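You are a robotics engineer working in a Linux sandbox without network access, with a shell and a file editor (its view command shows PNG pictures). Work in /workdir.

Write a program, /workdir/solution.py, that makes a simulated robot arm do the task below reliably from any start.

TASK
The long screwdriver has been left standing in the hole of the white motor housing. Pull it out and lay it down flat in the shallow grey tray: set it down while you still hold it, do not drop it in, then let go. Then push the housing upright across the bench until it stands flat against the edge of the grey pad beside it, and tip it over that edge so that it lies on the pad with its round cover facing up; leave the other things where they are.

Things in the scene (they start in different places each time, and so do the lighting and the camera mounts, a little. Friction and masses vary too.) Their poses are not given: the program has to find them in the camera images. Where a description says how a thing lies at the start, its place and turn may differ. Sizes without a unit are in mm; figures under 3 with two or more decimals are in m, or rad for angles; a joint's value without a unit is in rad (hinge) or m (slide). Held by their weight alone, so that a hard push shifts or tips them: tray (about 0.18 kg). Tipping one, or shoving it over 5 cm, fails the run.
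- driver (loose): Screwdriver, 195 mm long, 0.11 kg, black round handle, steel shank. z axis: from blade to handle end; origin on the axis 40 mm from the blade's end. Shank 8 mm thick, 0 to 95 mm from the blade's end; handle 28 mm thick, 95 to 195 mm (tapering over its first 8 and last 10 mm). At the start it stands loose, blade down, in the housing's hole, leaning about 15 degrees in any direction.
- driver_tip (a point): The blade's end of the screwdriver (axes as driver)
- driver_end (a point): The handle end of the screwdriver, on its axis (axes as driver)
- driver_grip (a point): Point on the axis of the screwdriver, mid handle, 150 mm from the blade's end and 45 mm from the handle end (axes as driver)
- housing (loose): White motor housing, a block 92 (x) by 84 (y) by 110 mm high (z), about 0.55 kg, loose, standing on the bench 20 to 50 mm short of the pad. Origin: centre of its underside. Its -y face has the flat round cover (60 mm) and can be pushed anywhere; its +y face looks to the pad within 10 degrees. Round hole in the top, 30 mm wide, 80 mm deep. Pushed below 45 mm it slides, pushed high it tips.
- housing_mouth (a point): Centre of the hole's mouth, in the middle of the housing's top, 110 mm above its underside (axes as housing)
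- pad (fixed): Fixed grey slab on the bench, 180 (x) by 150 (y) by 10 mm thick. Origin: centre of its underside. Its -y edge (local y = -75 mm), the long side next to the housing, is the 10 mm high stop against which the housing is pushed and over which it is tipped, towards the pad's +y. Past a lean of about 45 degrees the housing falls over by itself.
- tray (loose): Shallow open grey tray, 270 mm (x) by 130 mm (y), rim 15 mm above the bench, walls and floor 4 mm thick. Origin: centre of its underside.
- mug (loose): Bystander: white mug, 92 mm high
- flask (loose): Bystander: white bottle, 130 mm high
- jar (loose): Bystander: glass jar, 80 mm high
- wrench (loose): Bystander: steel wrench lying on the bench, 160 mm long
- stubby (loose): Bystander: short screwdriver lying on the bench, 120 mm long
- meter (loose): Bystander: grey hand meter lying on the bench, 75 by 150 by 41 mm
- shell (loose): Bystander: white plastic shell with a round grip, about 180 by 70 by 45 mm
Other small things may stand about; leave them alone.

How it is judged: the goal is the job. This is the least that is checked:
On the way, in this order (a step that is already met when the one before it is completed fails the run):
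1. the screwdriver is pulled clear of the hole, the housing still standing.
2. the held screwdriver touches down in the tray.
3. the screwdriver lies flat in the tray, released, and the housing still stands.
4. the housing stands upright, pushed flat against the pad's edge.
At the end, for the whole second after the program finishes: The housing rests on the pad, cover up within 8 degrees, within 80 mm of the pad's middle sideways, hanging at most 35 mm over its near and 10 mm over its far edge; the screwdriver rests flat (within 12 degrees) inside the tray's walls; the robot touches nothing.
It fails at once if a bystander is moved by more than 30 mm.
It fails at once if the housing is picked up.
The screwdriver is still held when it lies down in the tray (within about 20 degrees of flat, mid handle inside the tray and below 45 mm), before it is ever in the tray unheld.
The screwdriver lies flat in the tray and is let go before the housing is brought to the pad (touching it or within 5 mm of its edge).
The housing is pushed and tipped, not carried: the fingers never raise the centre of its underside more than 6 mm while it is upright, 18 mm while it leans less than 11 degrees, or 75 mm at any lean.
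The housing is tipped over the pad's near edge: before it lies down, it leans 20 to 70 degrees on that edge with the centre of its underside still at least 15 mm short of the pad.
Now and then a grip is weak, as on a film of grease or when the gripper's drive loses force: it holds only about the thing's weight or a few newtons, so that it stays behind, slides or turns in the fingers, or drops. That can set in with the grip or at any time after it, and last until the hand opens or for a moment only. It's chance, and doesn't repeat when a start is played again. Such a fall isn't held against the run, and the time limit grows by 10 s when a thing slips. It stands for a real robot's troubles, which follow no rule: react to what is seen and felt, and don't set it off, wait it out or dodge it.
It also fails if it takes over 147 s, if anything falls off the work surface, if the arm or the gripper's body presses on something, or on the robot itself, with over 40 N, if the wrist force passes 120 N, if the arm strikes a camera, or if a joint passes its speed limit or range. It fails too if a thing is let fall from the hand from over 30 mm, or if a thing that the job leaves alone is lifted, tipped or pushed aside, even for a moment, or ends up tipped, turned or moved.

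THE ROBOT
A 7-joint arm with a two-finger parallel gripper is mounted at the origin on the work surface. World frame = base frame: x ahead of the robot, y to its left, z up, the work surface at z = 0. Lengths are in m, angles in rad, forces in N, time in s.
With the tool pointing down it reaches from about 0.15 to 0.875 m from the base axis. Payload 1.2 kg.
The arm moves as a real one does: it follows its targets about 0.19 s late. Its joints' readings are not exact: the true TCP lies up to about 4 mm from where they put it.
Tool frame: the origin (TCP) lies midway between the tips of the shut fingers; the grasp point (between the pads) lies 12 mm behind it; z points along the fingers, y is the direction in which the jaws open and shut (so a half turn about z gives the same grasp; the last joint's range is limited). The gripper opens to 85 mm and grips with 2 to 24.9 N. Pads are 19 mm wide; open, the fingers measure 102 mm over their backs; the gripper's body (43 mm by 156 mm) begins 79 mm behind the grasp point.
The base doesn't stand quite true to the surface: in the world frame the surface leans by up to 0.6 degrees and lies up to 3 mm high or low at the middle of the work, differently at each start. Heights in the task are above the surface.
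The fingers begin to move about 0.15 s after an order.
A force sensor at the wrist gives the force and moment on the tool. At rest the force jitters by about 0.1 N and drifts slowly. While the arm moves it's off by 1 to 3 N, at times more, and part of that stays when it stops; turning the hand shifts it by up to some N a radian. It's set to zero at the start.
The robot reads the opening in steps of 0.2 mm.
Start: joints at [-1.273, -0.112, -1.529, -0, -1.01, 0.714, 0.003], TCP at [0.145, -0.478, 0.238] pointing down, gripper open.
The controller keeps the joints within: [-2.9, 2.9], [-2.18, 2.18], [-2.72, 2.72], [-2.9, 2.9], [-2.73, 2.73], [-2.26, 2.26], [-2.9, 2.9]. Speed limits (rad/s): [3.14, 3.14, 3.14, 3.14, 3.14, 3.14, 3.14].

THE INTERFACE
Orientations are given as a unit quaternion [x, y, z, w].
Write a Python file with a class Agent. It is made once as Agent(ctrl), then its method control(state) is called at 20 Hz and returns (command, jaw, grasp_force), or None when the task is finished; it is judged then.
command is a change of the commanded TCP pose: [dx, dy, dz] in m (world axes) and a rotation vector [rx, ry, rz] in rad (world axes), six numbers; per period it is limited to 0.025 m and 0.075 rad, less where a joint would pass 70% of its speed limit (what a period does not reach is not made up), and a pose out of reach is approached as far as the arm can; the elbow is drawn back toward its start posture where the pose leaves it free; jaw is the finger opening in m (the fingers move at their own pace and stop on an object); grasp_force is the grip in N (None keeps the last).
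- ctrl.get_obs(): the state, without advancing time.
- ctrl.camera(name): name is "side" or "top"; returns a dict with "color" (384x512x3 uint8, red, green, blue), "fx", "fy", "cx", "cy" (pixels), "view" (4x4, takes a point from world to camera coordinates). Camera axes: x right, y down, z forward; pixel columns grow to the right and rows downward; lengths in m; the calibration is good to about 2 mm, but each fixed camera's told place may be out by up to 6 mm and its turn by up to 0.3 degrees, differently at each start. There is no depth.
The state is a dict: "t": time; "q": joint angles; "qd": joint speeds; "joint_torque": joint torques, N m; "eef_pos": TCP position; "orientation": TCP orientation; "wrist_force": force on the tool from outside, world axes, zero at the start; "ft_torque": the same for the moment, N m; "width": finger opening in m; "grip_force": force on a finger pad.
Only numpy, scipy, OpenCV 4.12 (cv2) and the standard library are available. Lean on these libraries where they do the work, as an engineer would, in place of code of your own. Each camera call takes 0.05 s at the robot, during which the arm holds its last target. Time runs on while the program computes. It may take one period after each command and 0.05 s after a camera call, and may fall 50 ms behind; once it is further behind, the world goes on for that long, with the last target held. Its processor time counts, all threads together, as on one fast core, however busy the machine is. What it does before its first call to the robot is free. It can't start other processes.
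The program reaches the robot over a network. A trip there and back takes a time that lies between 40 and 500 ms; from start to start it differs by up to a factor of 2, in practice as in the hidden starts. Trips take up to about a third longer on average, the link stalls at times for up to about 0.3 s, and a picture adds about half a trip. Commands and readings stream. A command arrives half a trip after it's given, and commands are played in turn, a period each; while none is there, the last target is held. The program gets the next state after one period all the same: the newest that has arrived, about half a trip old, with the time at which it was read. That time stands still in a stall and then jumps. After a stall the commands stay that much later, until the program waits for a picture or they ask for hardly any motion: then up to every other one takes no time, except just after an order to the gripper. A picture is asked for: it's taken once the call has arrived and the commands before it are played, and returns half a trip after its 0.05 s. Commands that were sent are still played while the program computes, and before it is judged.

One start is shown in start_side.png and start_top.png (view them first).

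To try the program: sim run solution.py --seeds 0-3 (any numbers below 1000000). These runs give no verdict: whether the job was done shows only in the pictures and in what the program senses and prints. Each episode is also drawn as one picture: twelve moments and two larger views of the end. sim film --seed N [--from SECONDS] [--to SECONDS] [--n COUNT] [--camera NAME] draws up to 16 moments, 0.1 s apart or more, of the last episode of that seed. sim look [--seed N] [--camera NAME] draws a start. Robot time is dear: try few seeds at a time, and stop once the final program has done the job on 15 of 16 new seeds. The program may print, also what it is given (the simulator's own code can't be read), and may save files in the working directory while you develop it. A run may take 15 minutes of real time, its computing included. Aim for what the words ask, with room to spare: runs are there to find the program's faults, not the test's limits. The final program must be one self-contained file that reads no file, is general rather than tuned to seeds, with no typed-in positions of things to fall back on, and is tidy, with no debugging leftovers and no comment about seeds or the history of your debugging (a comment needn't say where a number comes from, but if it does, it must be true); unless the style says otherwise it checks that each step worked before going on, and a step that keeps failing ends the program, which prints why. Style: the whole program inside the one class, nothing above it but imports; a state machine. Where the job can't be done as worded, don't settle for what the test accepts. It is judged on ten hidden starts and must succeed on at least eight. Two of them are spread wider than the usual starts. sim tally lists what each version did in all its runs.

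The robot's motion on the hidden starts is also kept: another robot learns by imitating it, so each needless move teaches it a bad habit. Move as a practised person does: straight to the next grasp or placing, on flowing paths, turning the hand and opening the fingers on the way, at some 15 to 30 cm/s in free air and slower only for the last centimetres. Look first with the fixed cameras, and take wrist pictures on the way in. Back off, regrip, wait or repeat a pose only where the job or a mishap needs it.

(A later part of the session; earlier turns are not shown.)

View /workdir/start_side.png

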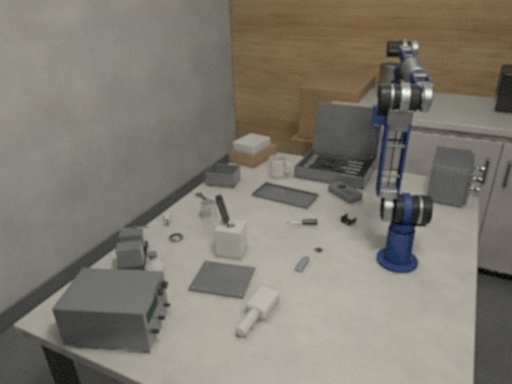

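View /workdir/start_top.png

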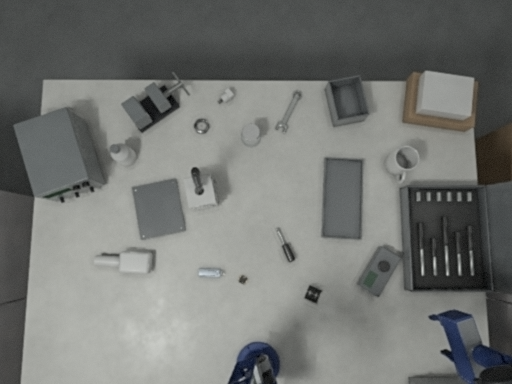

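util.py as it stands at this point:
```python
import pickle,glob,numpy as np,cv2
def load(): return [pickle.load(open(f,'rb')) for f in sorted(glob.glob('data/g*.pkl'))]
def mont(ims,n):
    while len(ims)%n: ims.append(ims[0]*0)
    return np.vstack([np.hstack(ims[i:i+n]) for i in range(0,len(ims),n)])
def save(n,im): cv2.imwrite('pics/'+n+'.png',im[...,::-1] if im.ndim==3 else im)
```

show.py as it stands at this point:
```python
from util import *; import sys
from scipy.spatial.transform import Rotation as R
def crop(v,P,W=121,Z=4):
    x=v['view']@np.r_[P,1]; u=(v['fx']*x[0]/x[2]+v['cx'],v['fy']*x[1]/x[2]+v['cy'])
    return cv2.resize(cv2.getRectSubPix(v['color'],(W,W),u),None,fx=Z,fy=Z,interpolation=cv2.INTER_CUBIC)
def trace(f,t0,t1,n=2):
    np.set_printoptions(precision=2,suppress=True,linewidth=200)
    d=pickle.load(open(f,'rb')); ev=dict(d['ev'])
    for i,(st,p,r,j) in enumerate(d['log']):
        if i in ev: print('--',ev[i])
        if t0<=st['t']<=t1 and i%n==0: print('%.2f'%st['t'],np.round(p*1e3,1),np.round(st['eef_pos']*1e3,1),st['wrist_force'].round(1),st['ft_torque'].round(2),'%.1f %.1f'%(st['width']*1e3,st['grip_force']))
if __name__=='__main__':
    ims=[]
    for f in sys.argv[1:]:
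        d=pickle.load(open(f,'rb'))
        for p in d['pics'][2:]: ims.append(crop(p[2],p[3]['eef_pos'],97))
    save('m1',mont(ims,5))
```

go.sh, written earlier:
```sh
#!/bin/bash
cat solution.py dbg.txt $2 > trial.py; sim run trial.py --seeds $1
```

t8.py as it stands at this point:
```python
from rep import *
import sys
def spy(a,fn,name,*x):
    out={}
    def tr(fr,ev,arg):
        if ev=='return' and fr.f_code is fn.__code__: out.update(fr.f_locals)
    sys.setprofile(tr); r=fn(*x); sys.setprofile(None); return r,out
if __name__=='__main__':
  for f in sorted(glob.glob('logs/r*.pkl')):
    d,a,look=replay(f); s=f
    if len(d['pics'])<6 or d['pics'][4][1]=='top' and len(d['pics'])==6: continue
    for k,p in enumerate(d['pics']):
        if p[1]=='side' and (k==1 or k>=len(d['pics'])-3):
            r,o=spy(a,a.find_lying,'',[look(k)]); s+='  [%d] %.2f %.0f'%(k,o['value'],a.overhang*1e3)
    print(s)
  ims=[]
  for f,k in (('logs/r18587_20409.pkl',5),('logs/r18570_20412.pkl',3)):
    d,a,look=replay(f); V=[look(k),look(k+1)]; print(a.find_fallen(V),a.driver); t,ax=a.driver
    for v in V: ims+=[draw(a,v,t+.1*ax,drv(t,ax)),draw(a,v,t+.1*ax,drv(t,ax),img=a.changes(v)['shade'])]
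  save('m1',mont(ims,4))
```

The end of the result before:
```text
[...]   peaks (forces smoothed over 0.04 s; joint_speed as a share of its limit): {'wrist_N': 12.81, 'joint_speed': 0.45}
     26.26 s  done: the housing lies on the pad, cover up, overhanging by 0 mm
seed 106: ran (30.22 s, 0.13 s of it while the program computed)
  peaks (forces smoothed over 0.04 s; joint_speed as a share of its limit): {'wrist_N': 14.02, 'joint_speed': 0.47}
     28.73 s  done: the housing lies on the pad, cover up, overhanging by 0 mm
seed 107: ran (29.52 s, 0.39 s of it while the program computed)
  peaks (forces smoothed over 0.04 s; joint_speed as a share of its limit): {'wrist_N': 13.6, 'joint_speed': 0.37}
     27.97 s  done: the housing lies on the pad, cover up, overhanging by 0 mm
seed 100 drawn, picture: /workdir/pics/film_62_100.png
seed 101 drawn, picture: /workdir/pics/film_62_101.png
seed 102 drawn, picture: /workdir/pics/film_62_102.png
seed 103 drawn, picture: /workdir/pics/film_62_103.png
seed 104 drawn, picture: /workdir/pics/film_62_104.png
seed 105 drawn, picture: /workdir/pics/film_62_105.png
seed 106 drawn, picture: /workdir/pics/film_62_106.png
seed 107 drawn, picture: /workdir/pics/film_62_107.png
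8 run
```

```bash
cd /workdir; cat > cmp.py <<'E'
import sys,subprocess,glob,cv2,numpy as np
ims=[]
for s in sys.argv[1:]:
    f=sorted(glob.glob('pics/film_*_%s.png'%s),key=lambda f:int(f.split('_')[1]))[-1]; im=cv2.imread(f)
    row=[]
    for cam,sl,box in(('top',np.s_[675:,:600],np.s_[90:330,110:500]),('side',np.s_[675:,600:],np.s_[160:400,110:450])):
        p=subprocess.run(['sim','look','--seed',s,'--camera',cam],capture_output=True,text=True).stdout.split()[-1]
        a=cv2.resize(cv2.imread(p),(600,450),interpolation=cv2.INTER_CUBIC); b=im[sl]
        d=np.clip(128+3*(cv2.GaussianBlur(b,(0,0),1).astype(int)-cv2.GaussianBlur(a,(0,0),1)),0,255).astype(np.uint8)
        row+=[b[box],d[box]]
    r=np.hstack(row); cv2.putText(r,s,(5,20),0,.7,(0,255,255),2); ims.append(r)
cv2.imwrite('pics/m1.png',np.vstack(ims))
E
python3 cmp.py 100 101 102 103 104 105 106 107
```

View /workdir/pics/m1.png

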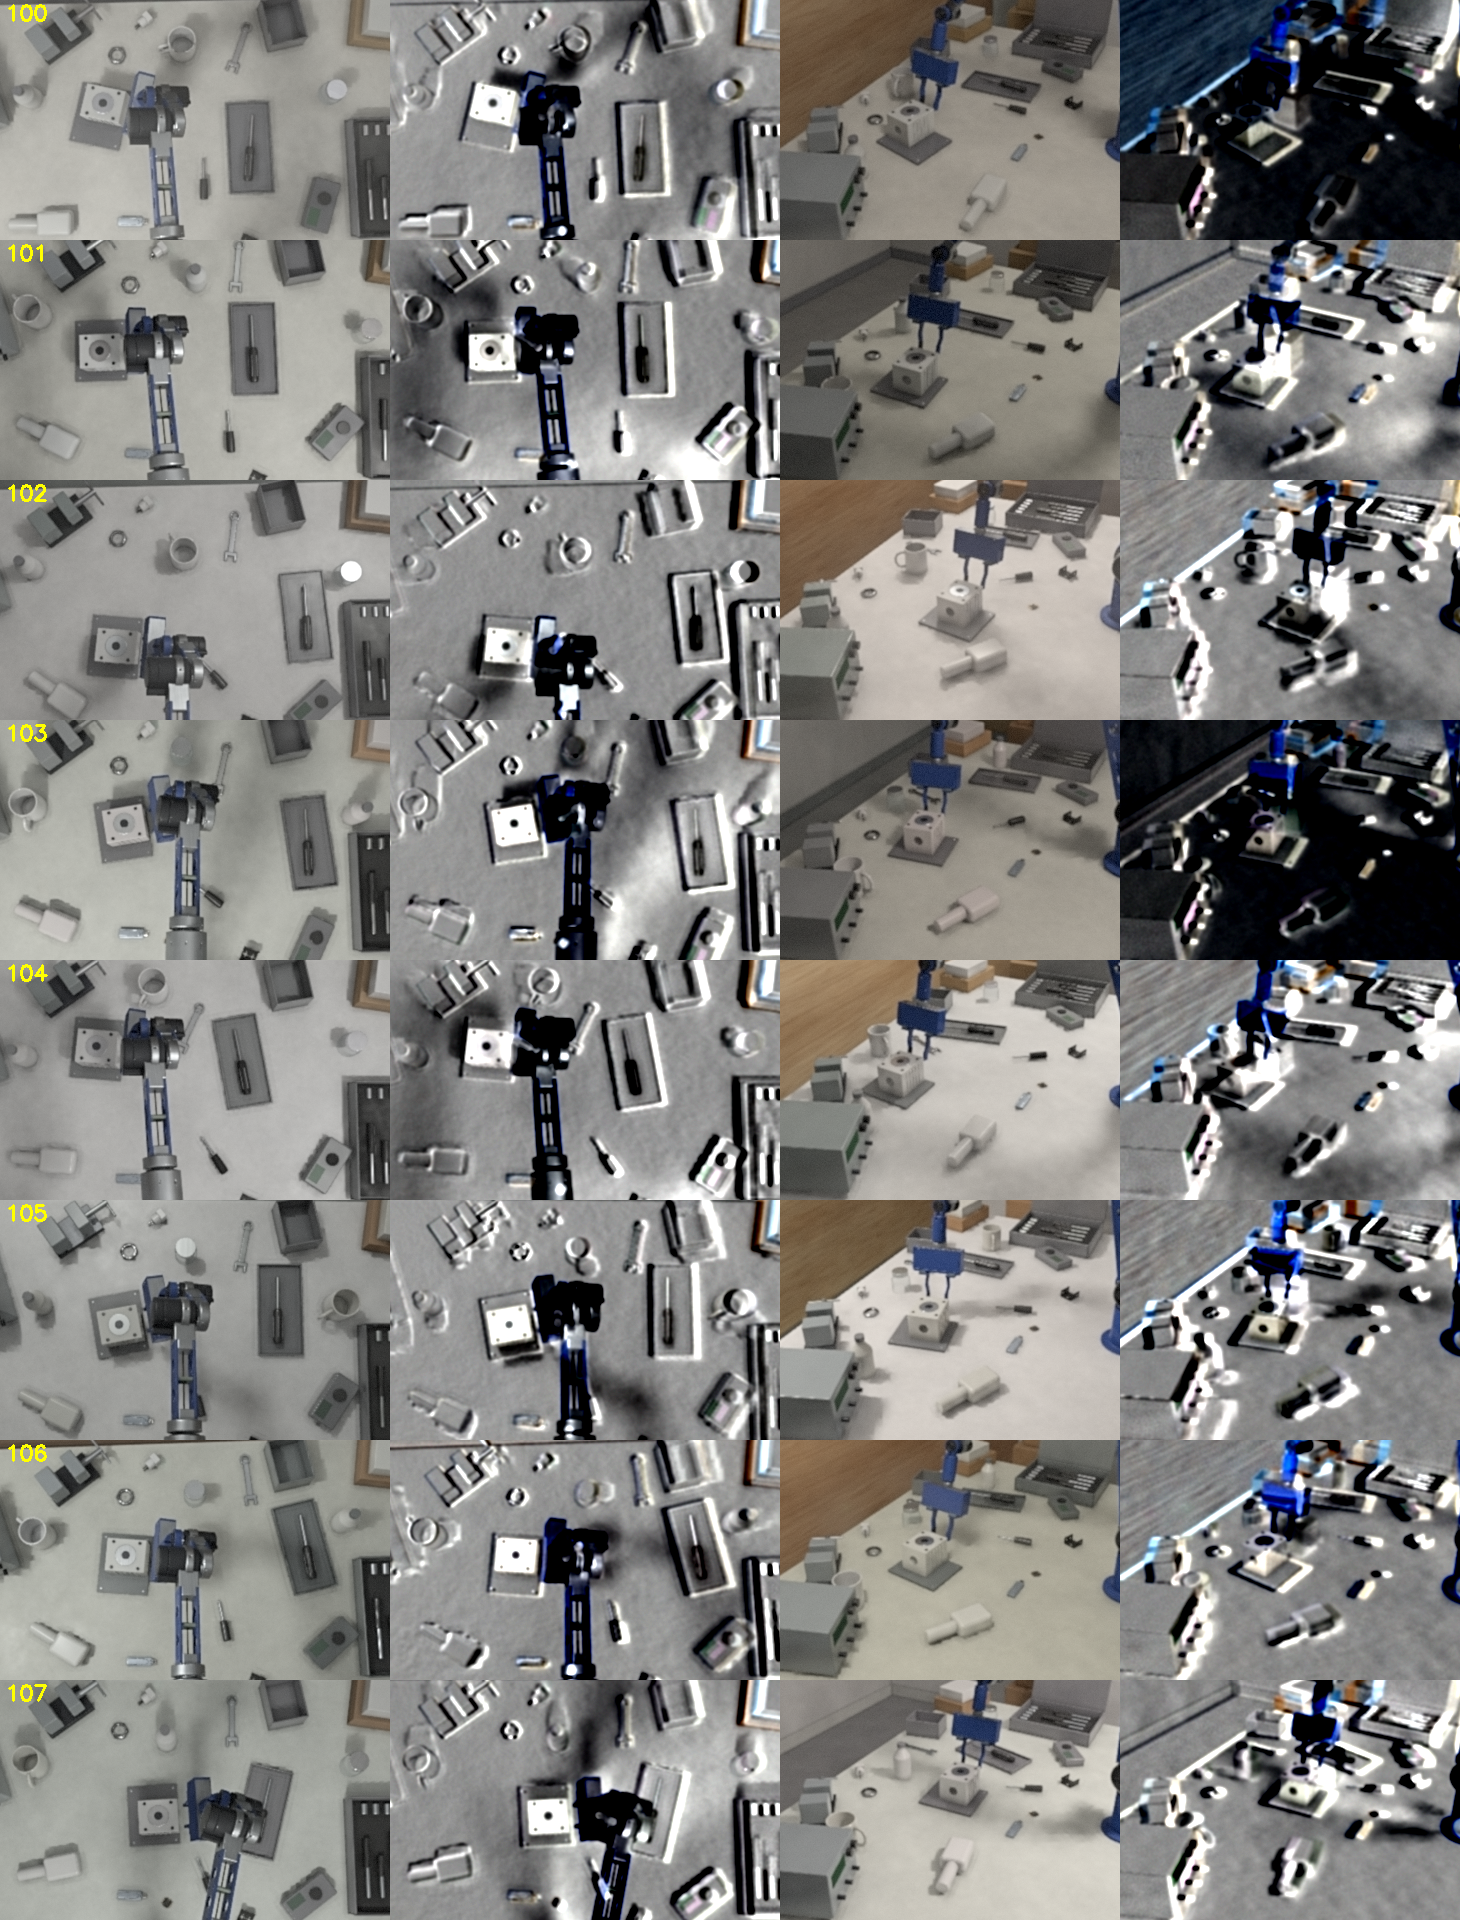

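```bash
cd /workdir; sim run solution.py --seeds 108-115 | grep -v "printed\| s  survey$\| s  grasp_standing$\| s  carry$\| s  lay$\| s  release$\| s  push$\| s  tip$\| s  inspect$\| s  seat$\|drawn"; python3 - <<'E'
from util import *
ims=[]
for s in range(108,116):
    im=cv2.imread(sorted(glob.glob('pics/film_*_%d.png'%s))[-1])[...,::-1]
    ims.append(np.hstack([im[675:,:600][80:340,100:510],im[675:,600:][150:410,110:450]]))
save('m1',mont(ims,2))
ims=[]
for f in sorted(glob.glob('logs/r*.pkl')):
    d=pickle.load(open(f,'rb'))
    if f<'logs/r18263' or d['pics'][-1][1]!='side': continue
    g=lambda p:cv2.GaussianBlur(p[2]['color'].astype(np.float32),(0,0),.8)
    im=np.clip(128+2.5*(g(d['pics'][-1])-g(d['pics'][1])),0,255).astype(np.uint8)[140:340,120:380]; im=cv2.resize(im,None,fx=1.5,fy=1.5); cv2.putText(im,f[5:11],(3,15),0,.5,(255,0,0)); ims.append(im)
save('m2',mont(ims,5))
E
sim film --seed 110 --from 18.5 --to 28 --n 16 --camera side
```

View /workdir/pics/m1.png

View /workdir/pics/m2.png

```text
seed 108: ran (31.26 s, 0.17 s of it while the program computed)
  peaks (forces smoothed over 0.04 s; joint_speed as a share of its limit): {'wrist_N': 16.03, 'joint_speed': 0.51}
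     29.71 s  done: the housing lies on the pad, cover up, overhanging by 1 mm
seed 109: ran (28.13 s, 0.18 s of it while the program computed)
  peaks (forces smoothed over 0.04 s; joint_speed as a share of its limit): {'wrist_N': 12.5, 'joint_speed': 0.48}
     26.67 s  done: the housing lies on the pad, cover up, overhanging by 0 mm
seed 110: ran (30.64 s, 0.18 s of it while the program computed)
  peaks (forces smoothed over 0.04 s; joint_speed as a share of its limit): {'wrist_N': 13.45, 'joint_speed': 0.5}
     29.09 s  done: the housing lies on the pad, cover up, overhanging by 0 mm
seed 111: ran (30.68 s, 0.17 s of it while the program computed)
  peaks (forces smoothed over 0.04 s; joint_speed as a share of its limit): {'wrist_N': 14.05, 'joint_speed': 0.43}
     29.13 s  done: the housing lies on the pad, cover up, overhanging by 0 mm
seed 112: ran (28.98 s, 0.32 s of it while the program computed)
  peaks (forces smoothed over 0.04 s; joint_speed as a share of its limit): {'wrist_N': 14.15, 'joint_speed': 0.49}
     27.49 s  done: the housing lies on the pad, cover up, overhanging by 2 mm
seed 113: ran (28.53 s, 0.12 s of it while the program computed)
  peaks (forces smoothed over 0.04 s; joint_speed as a share of its limit): {'wrist_N': 12.33, 'joint_speed': 0.49}
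     27.05 s  done: the housing lies on the pad, cover up, overhanging by 0 mm
seed 114: ran (34.74 s, 0.69 s of it while the program computed)
  peaks (forces smoothed over 0.04 s; joint_speed as a share of its limit): {'wrist_N': 14.15, 'joint_speed': 0.45}
     15.96 s  screwdriver or housing is not seen where it should be
     15.96 s  reassess
     33.19 s  done: the housing lies on the pad, cover up, overhanging by 4 mm
seed 115: ran (28.18 s, 0.14 s of it while the program computed)
  peaks (forces smoothed over 0.04 s; joint_speed as a share of its limit): {'wrist_N': 13.61, 'joint_speed': 0.63}
     11.18 s  in the fingers it slid 40 mm and turned 16 degrees
     26.71 s  done: the housing lies on the pad, cover up, overhanging by 0 mm
8 run
picture: /workdir/pics/part_1_110.png
```

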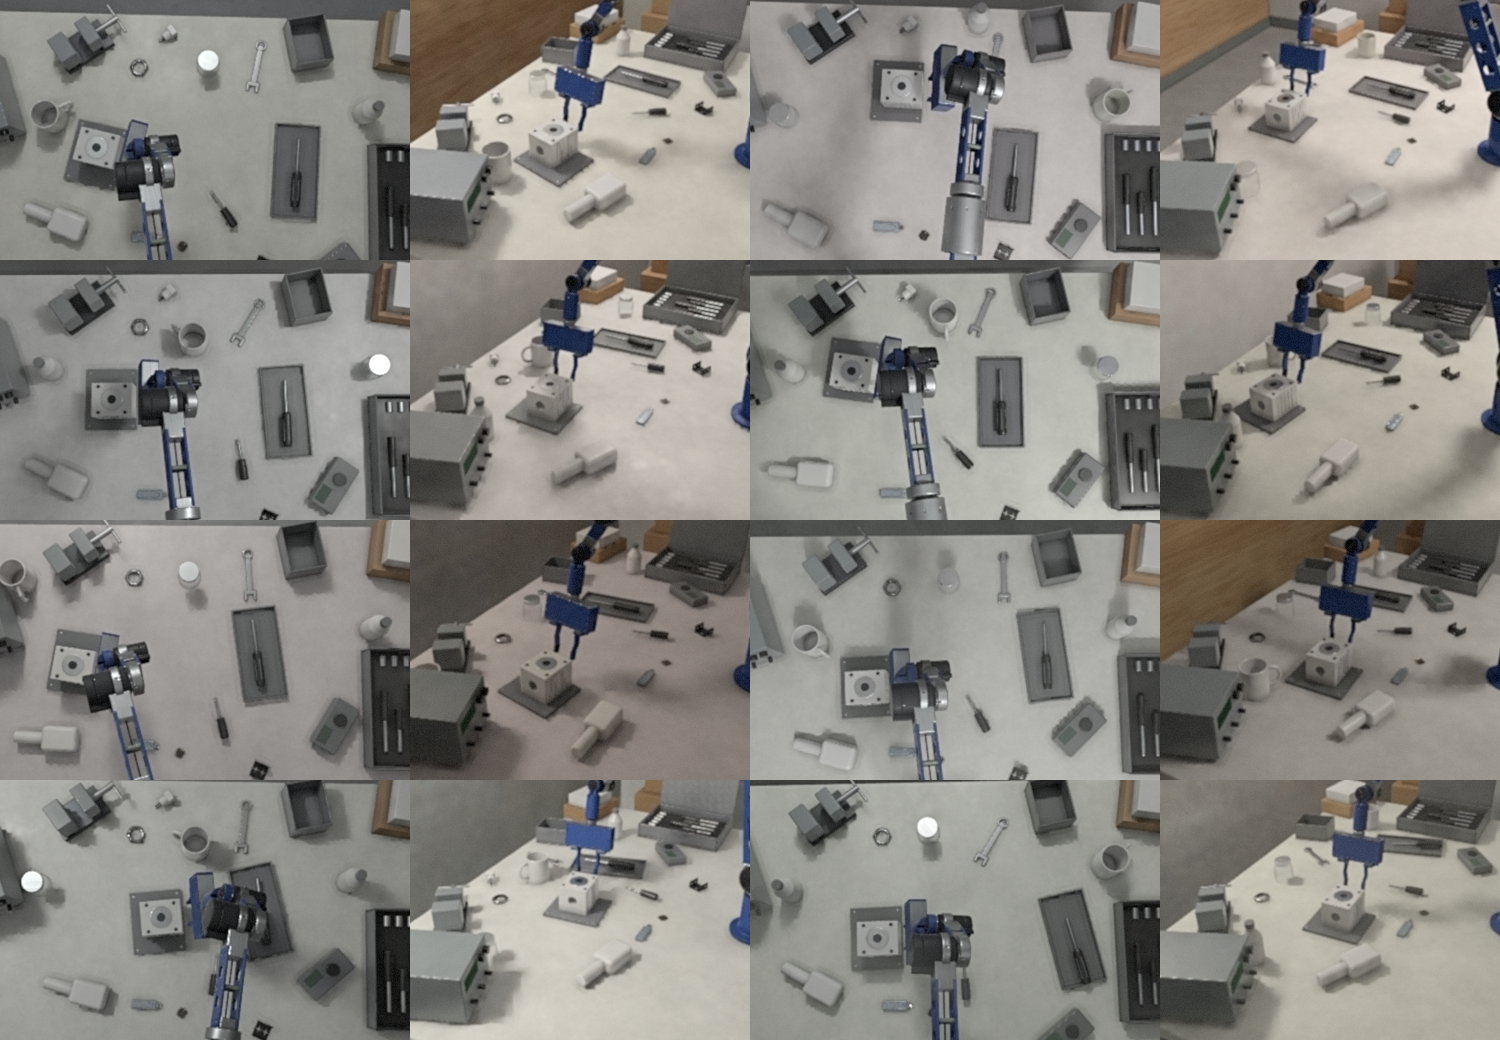

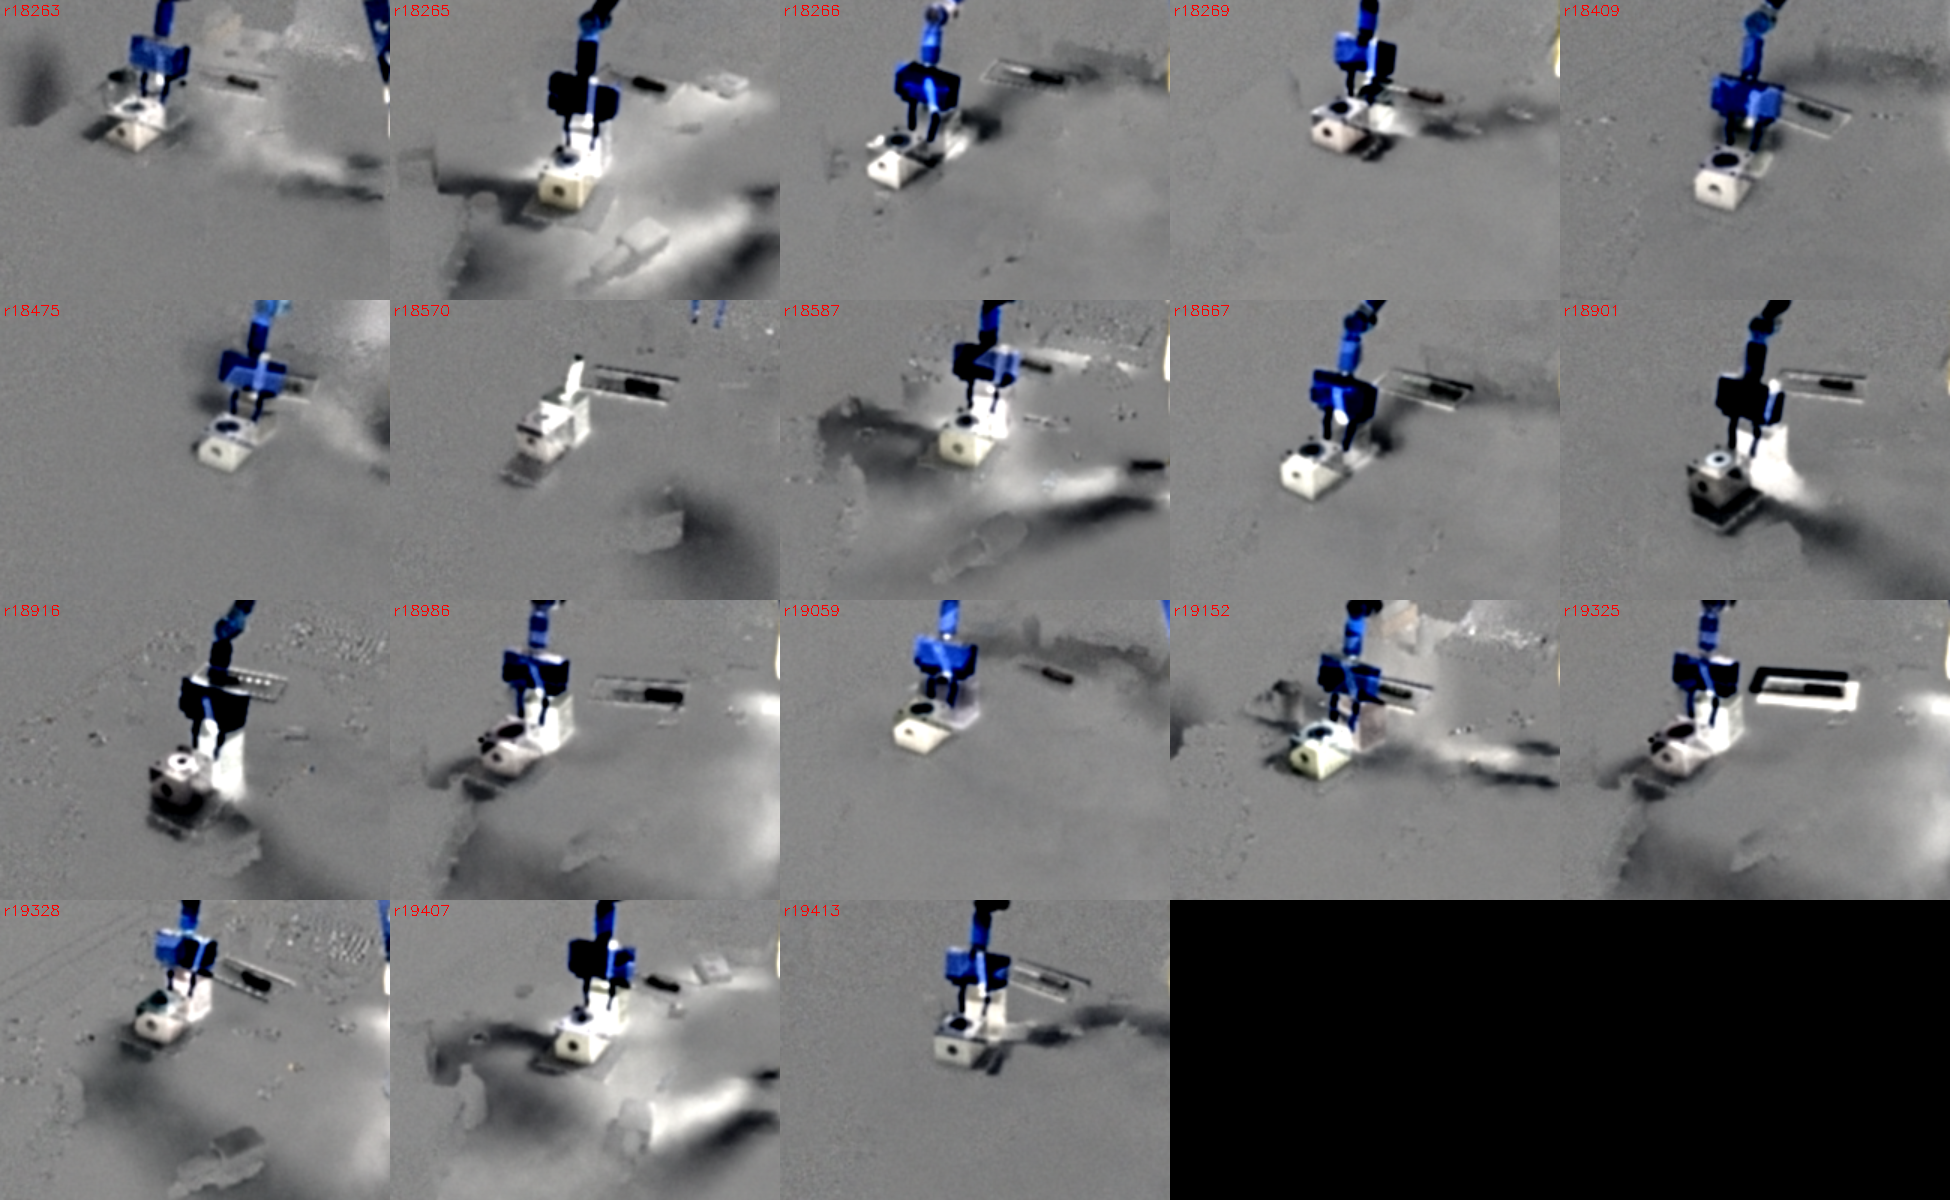

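```bash
cd /workdir; python3 -c "
import cv2,glob,numpy as np
im=cv2.imread(glob.glob('pics/film_*_115.png')[0])
cv2.imwrite('pics/m2.png',np.hstack([cv2.resize(im[675:,:600][170:310,360:500],None,fx=5,fy=5,interpolation=cv2.INTER_CUBIC),cv2.resize(im[675:,600:][160:300,280:420],None,fx=5,fy=5,interpolation=cv2.INTER_CUBIC)]))"; ./go.sh 114-115; python3 show.py $(ls -t logs/r*.pkl|head -2)
```

View /workdir/pics/m2.png

View /workdir/pics/m1.png

```text
seed 114: ran (34.98 s, 0.97 s of it while the program computed)
  peaks (forces smoothed over 0.04 s; joint_speed as a share of its limit): {'wrist_N': 13.94, 'joint_speed': 0.45}
  printed:
        find_standing {'value': 3.572}
        hand_offset {'value': 0.922, 'offset': [-0.004, -0.005, -0.0]}
        find_in_hand {'value': 1.824, 'as_gripped': 1.809, 'seen': [0.126, 1.0, 0.004], 'offset': [-0.002, -0.004, 0.006]}
        rest 17.5 rel -1.7 grip 24.9
        lies_under_hand {'value': 1.045, 'best': [-0.048, -0.009, -0.061, -0.031]}
        housing_unmoved {'value': 1.715}
     15.96 s  screwdriver or housing is not seen where it should be
        find_housing {'value': 3.874, 'pose': [0.542, -0.028, 0.059]}
        find_standing {'value': 1.472}
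        find_fallen {'tips': [[0.654, -0.178, 0.018]], 'axes': [[-0.984, -0.181, 0.0]]}
        fallen 1.65
        push miss 4.5
        find_lying {'aside': 0.011, 'value': 3.273}
        lying 3.273052522715755 overhang 39
        find_lying {'aside': 0.011, 'value': 3.434}
        lying 3.4339090854231777 overhang 5
     33.42 s  done: the housing lies on the pad, cover up, overhanging by 5 mm
    logs/r19881_17178.pkl to_arm [4.5 4.6 1.9] qmax [1.3 0.8 2.  1.  1.2 0.9 1.4]
seed 115: ran (28.48 s, 0.16 s of it while the program computed)
  peaks (forces smoothed over 0.04 s; joint_speed as a share of its limit): {'wrist_N': 12.68, 'joint_speed': 0.51}
  printed:
        find_standing {'value': 3.698}
        hand_offset {'value': 0.958, 'offset': [-0.001, 0.003, -0.0]}
        find_in_hand {'value': 0.734, 'as_gripped': 0.56, 'seen': [0.171, 0.845, -0.008], 'offset': [0.0, 0.002, -0.004]}
        rest 16.5 rel -2.1 grip 24.9
        lies_under_hand {'value': 1.218, 'best': [-0.043, 0.012, -0.062, 0.013]}
        housing_unmoved {'value': 2.26}
        push miss 2.3
        find_lying {'aside': -0.003, 'value': 2.626}
        lying 2.6259517520283753 overhang 33
        find_lying {'aside': -0.003, 'value': 2.901}
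        lying 2.900982477297463 overhang -0
     27.01 s  done: the housing lies on the pad, cover up, overhanging by 0 mm
    logs/r19868_17177.pkl to_arm [ 0.9 -2.8  1.3] qmax [1.3 0.2 1.9 0.9 1.2 1.  1.6]
seed 114 drawn, picture: /workdir/pics/film_72_114.png
seed 115 drawn, picture: /workdir/pics/film_72_115.png
2 run
```

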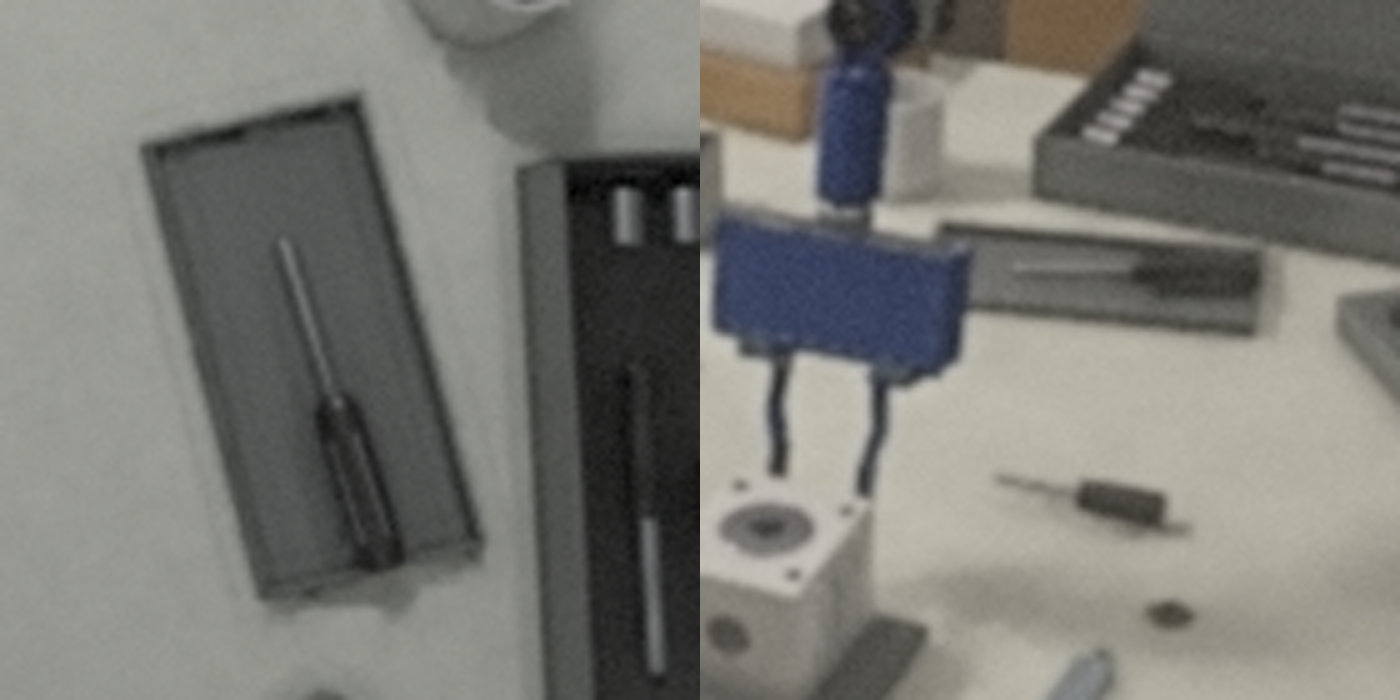

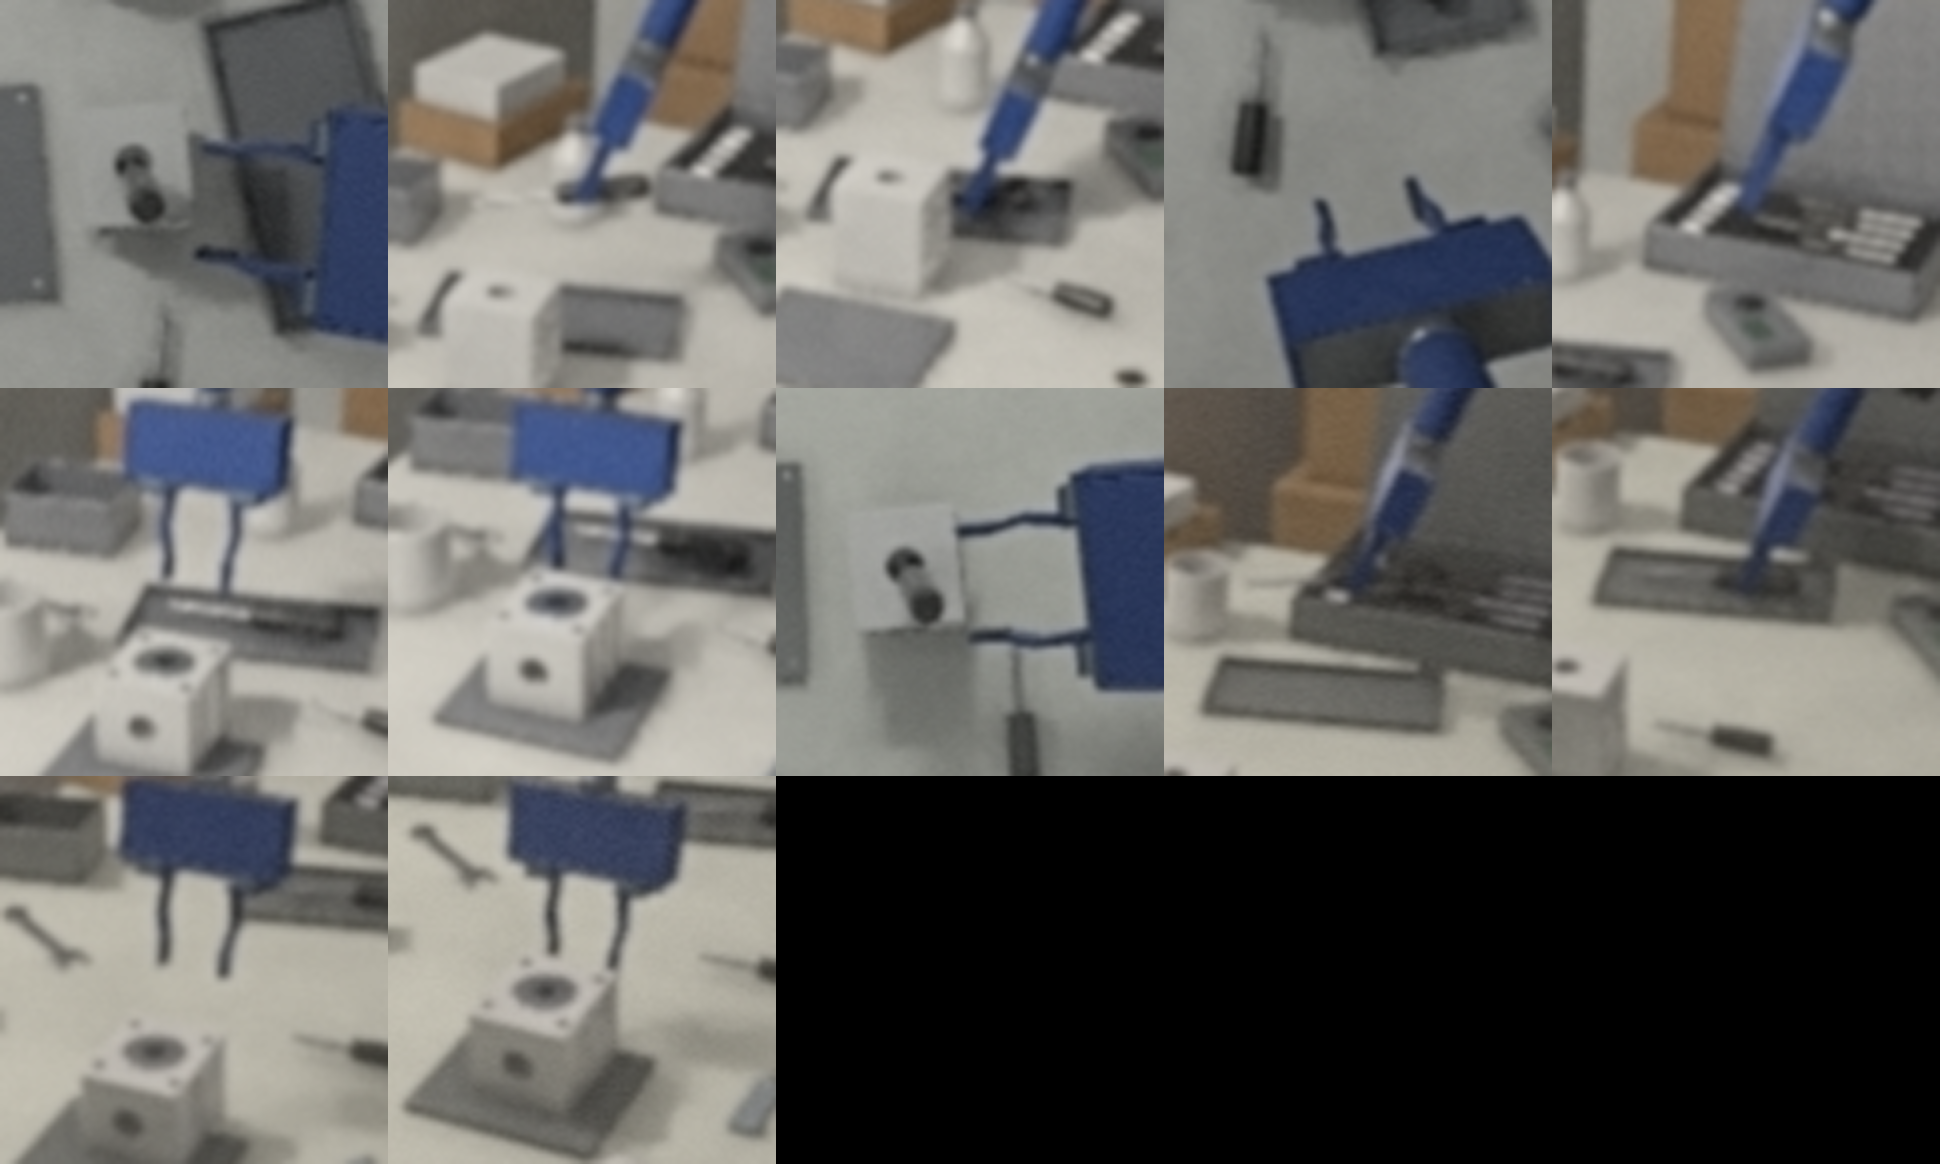

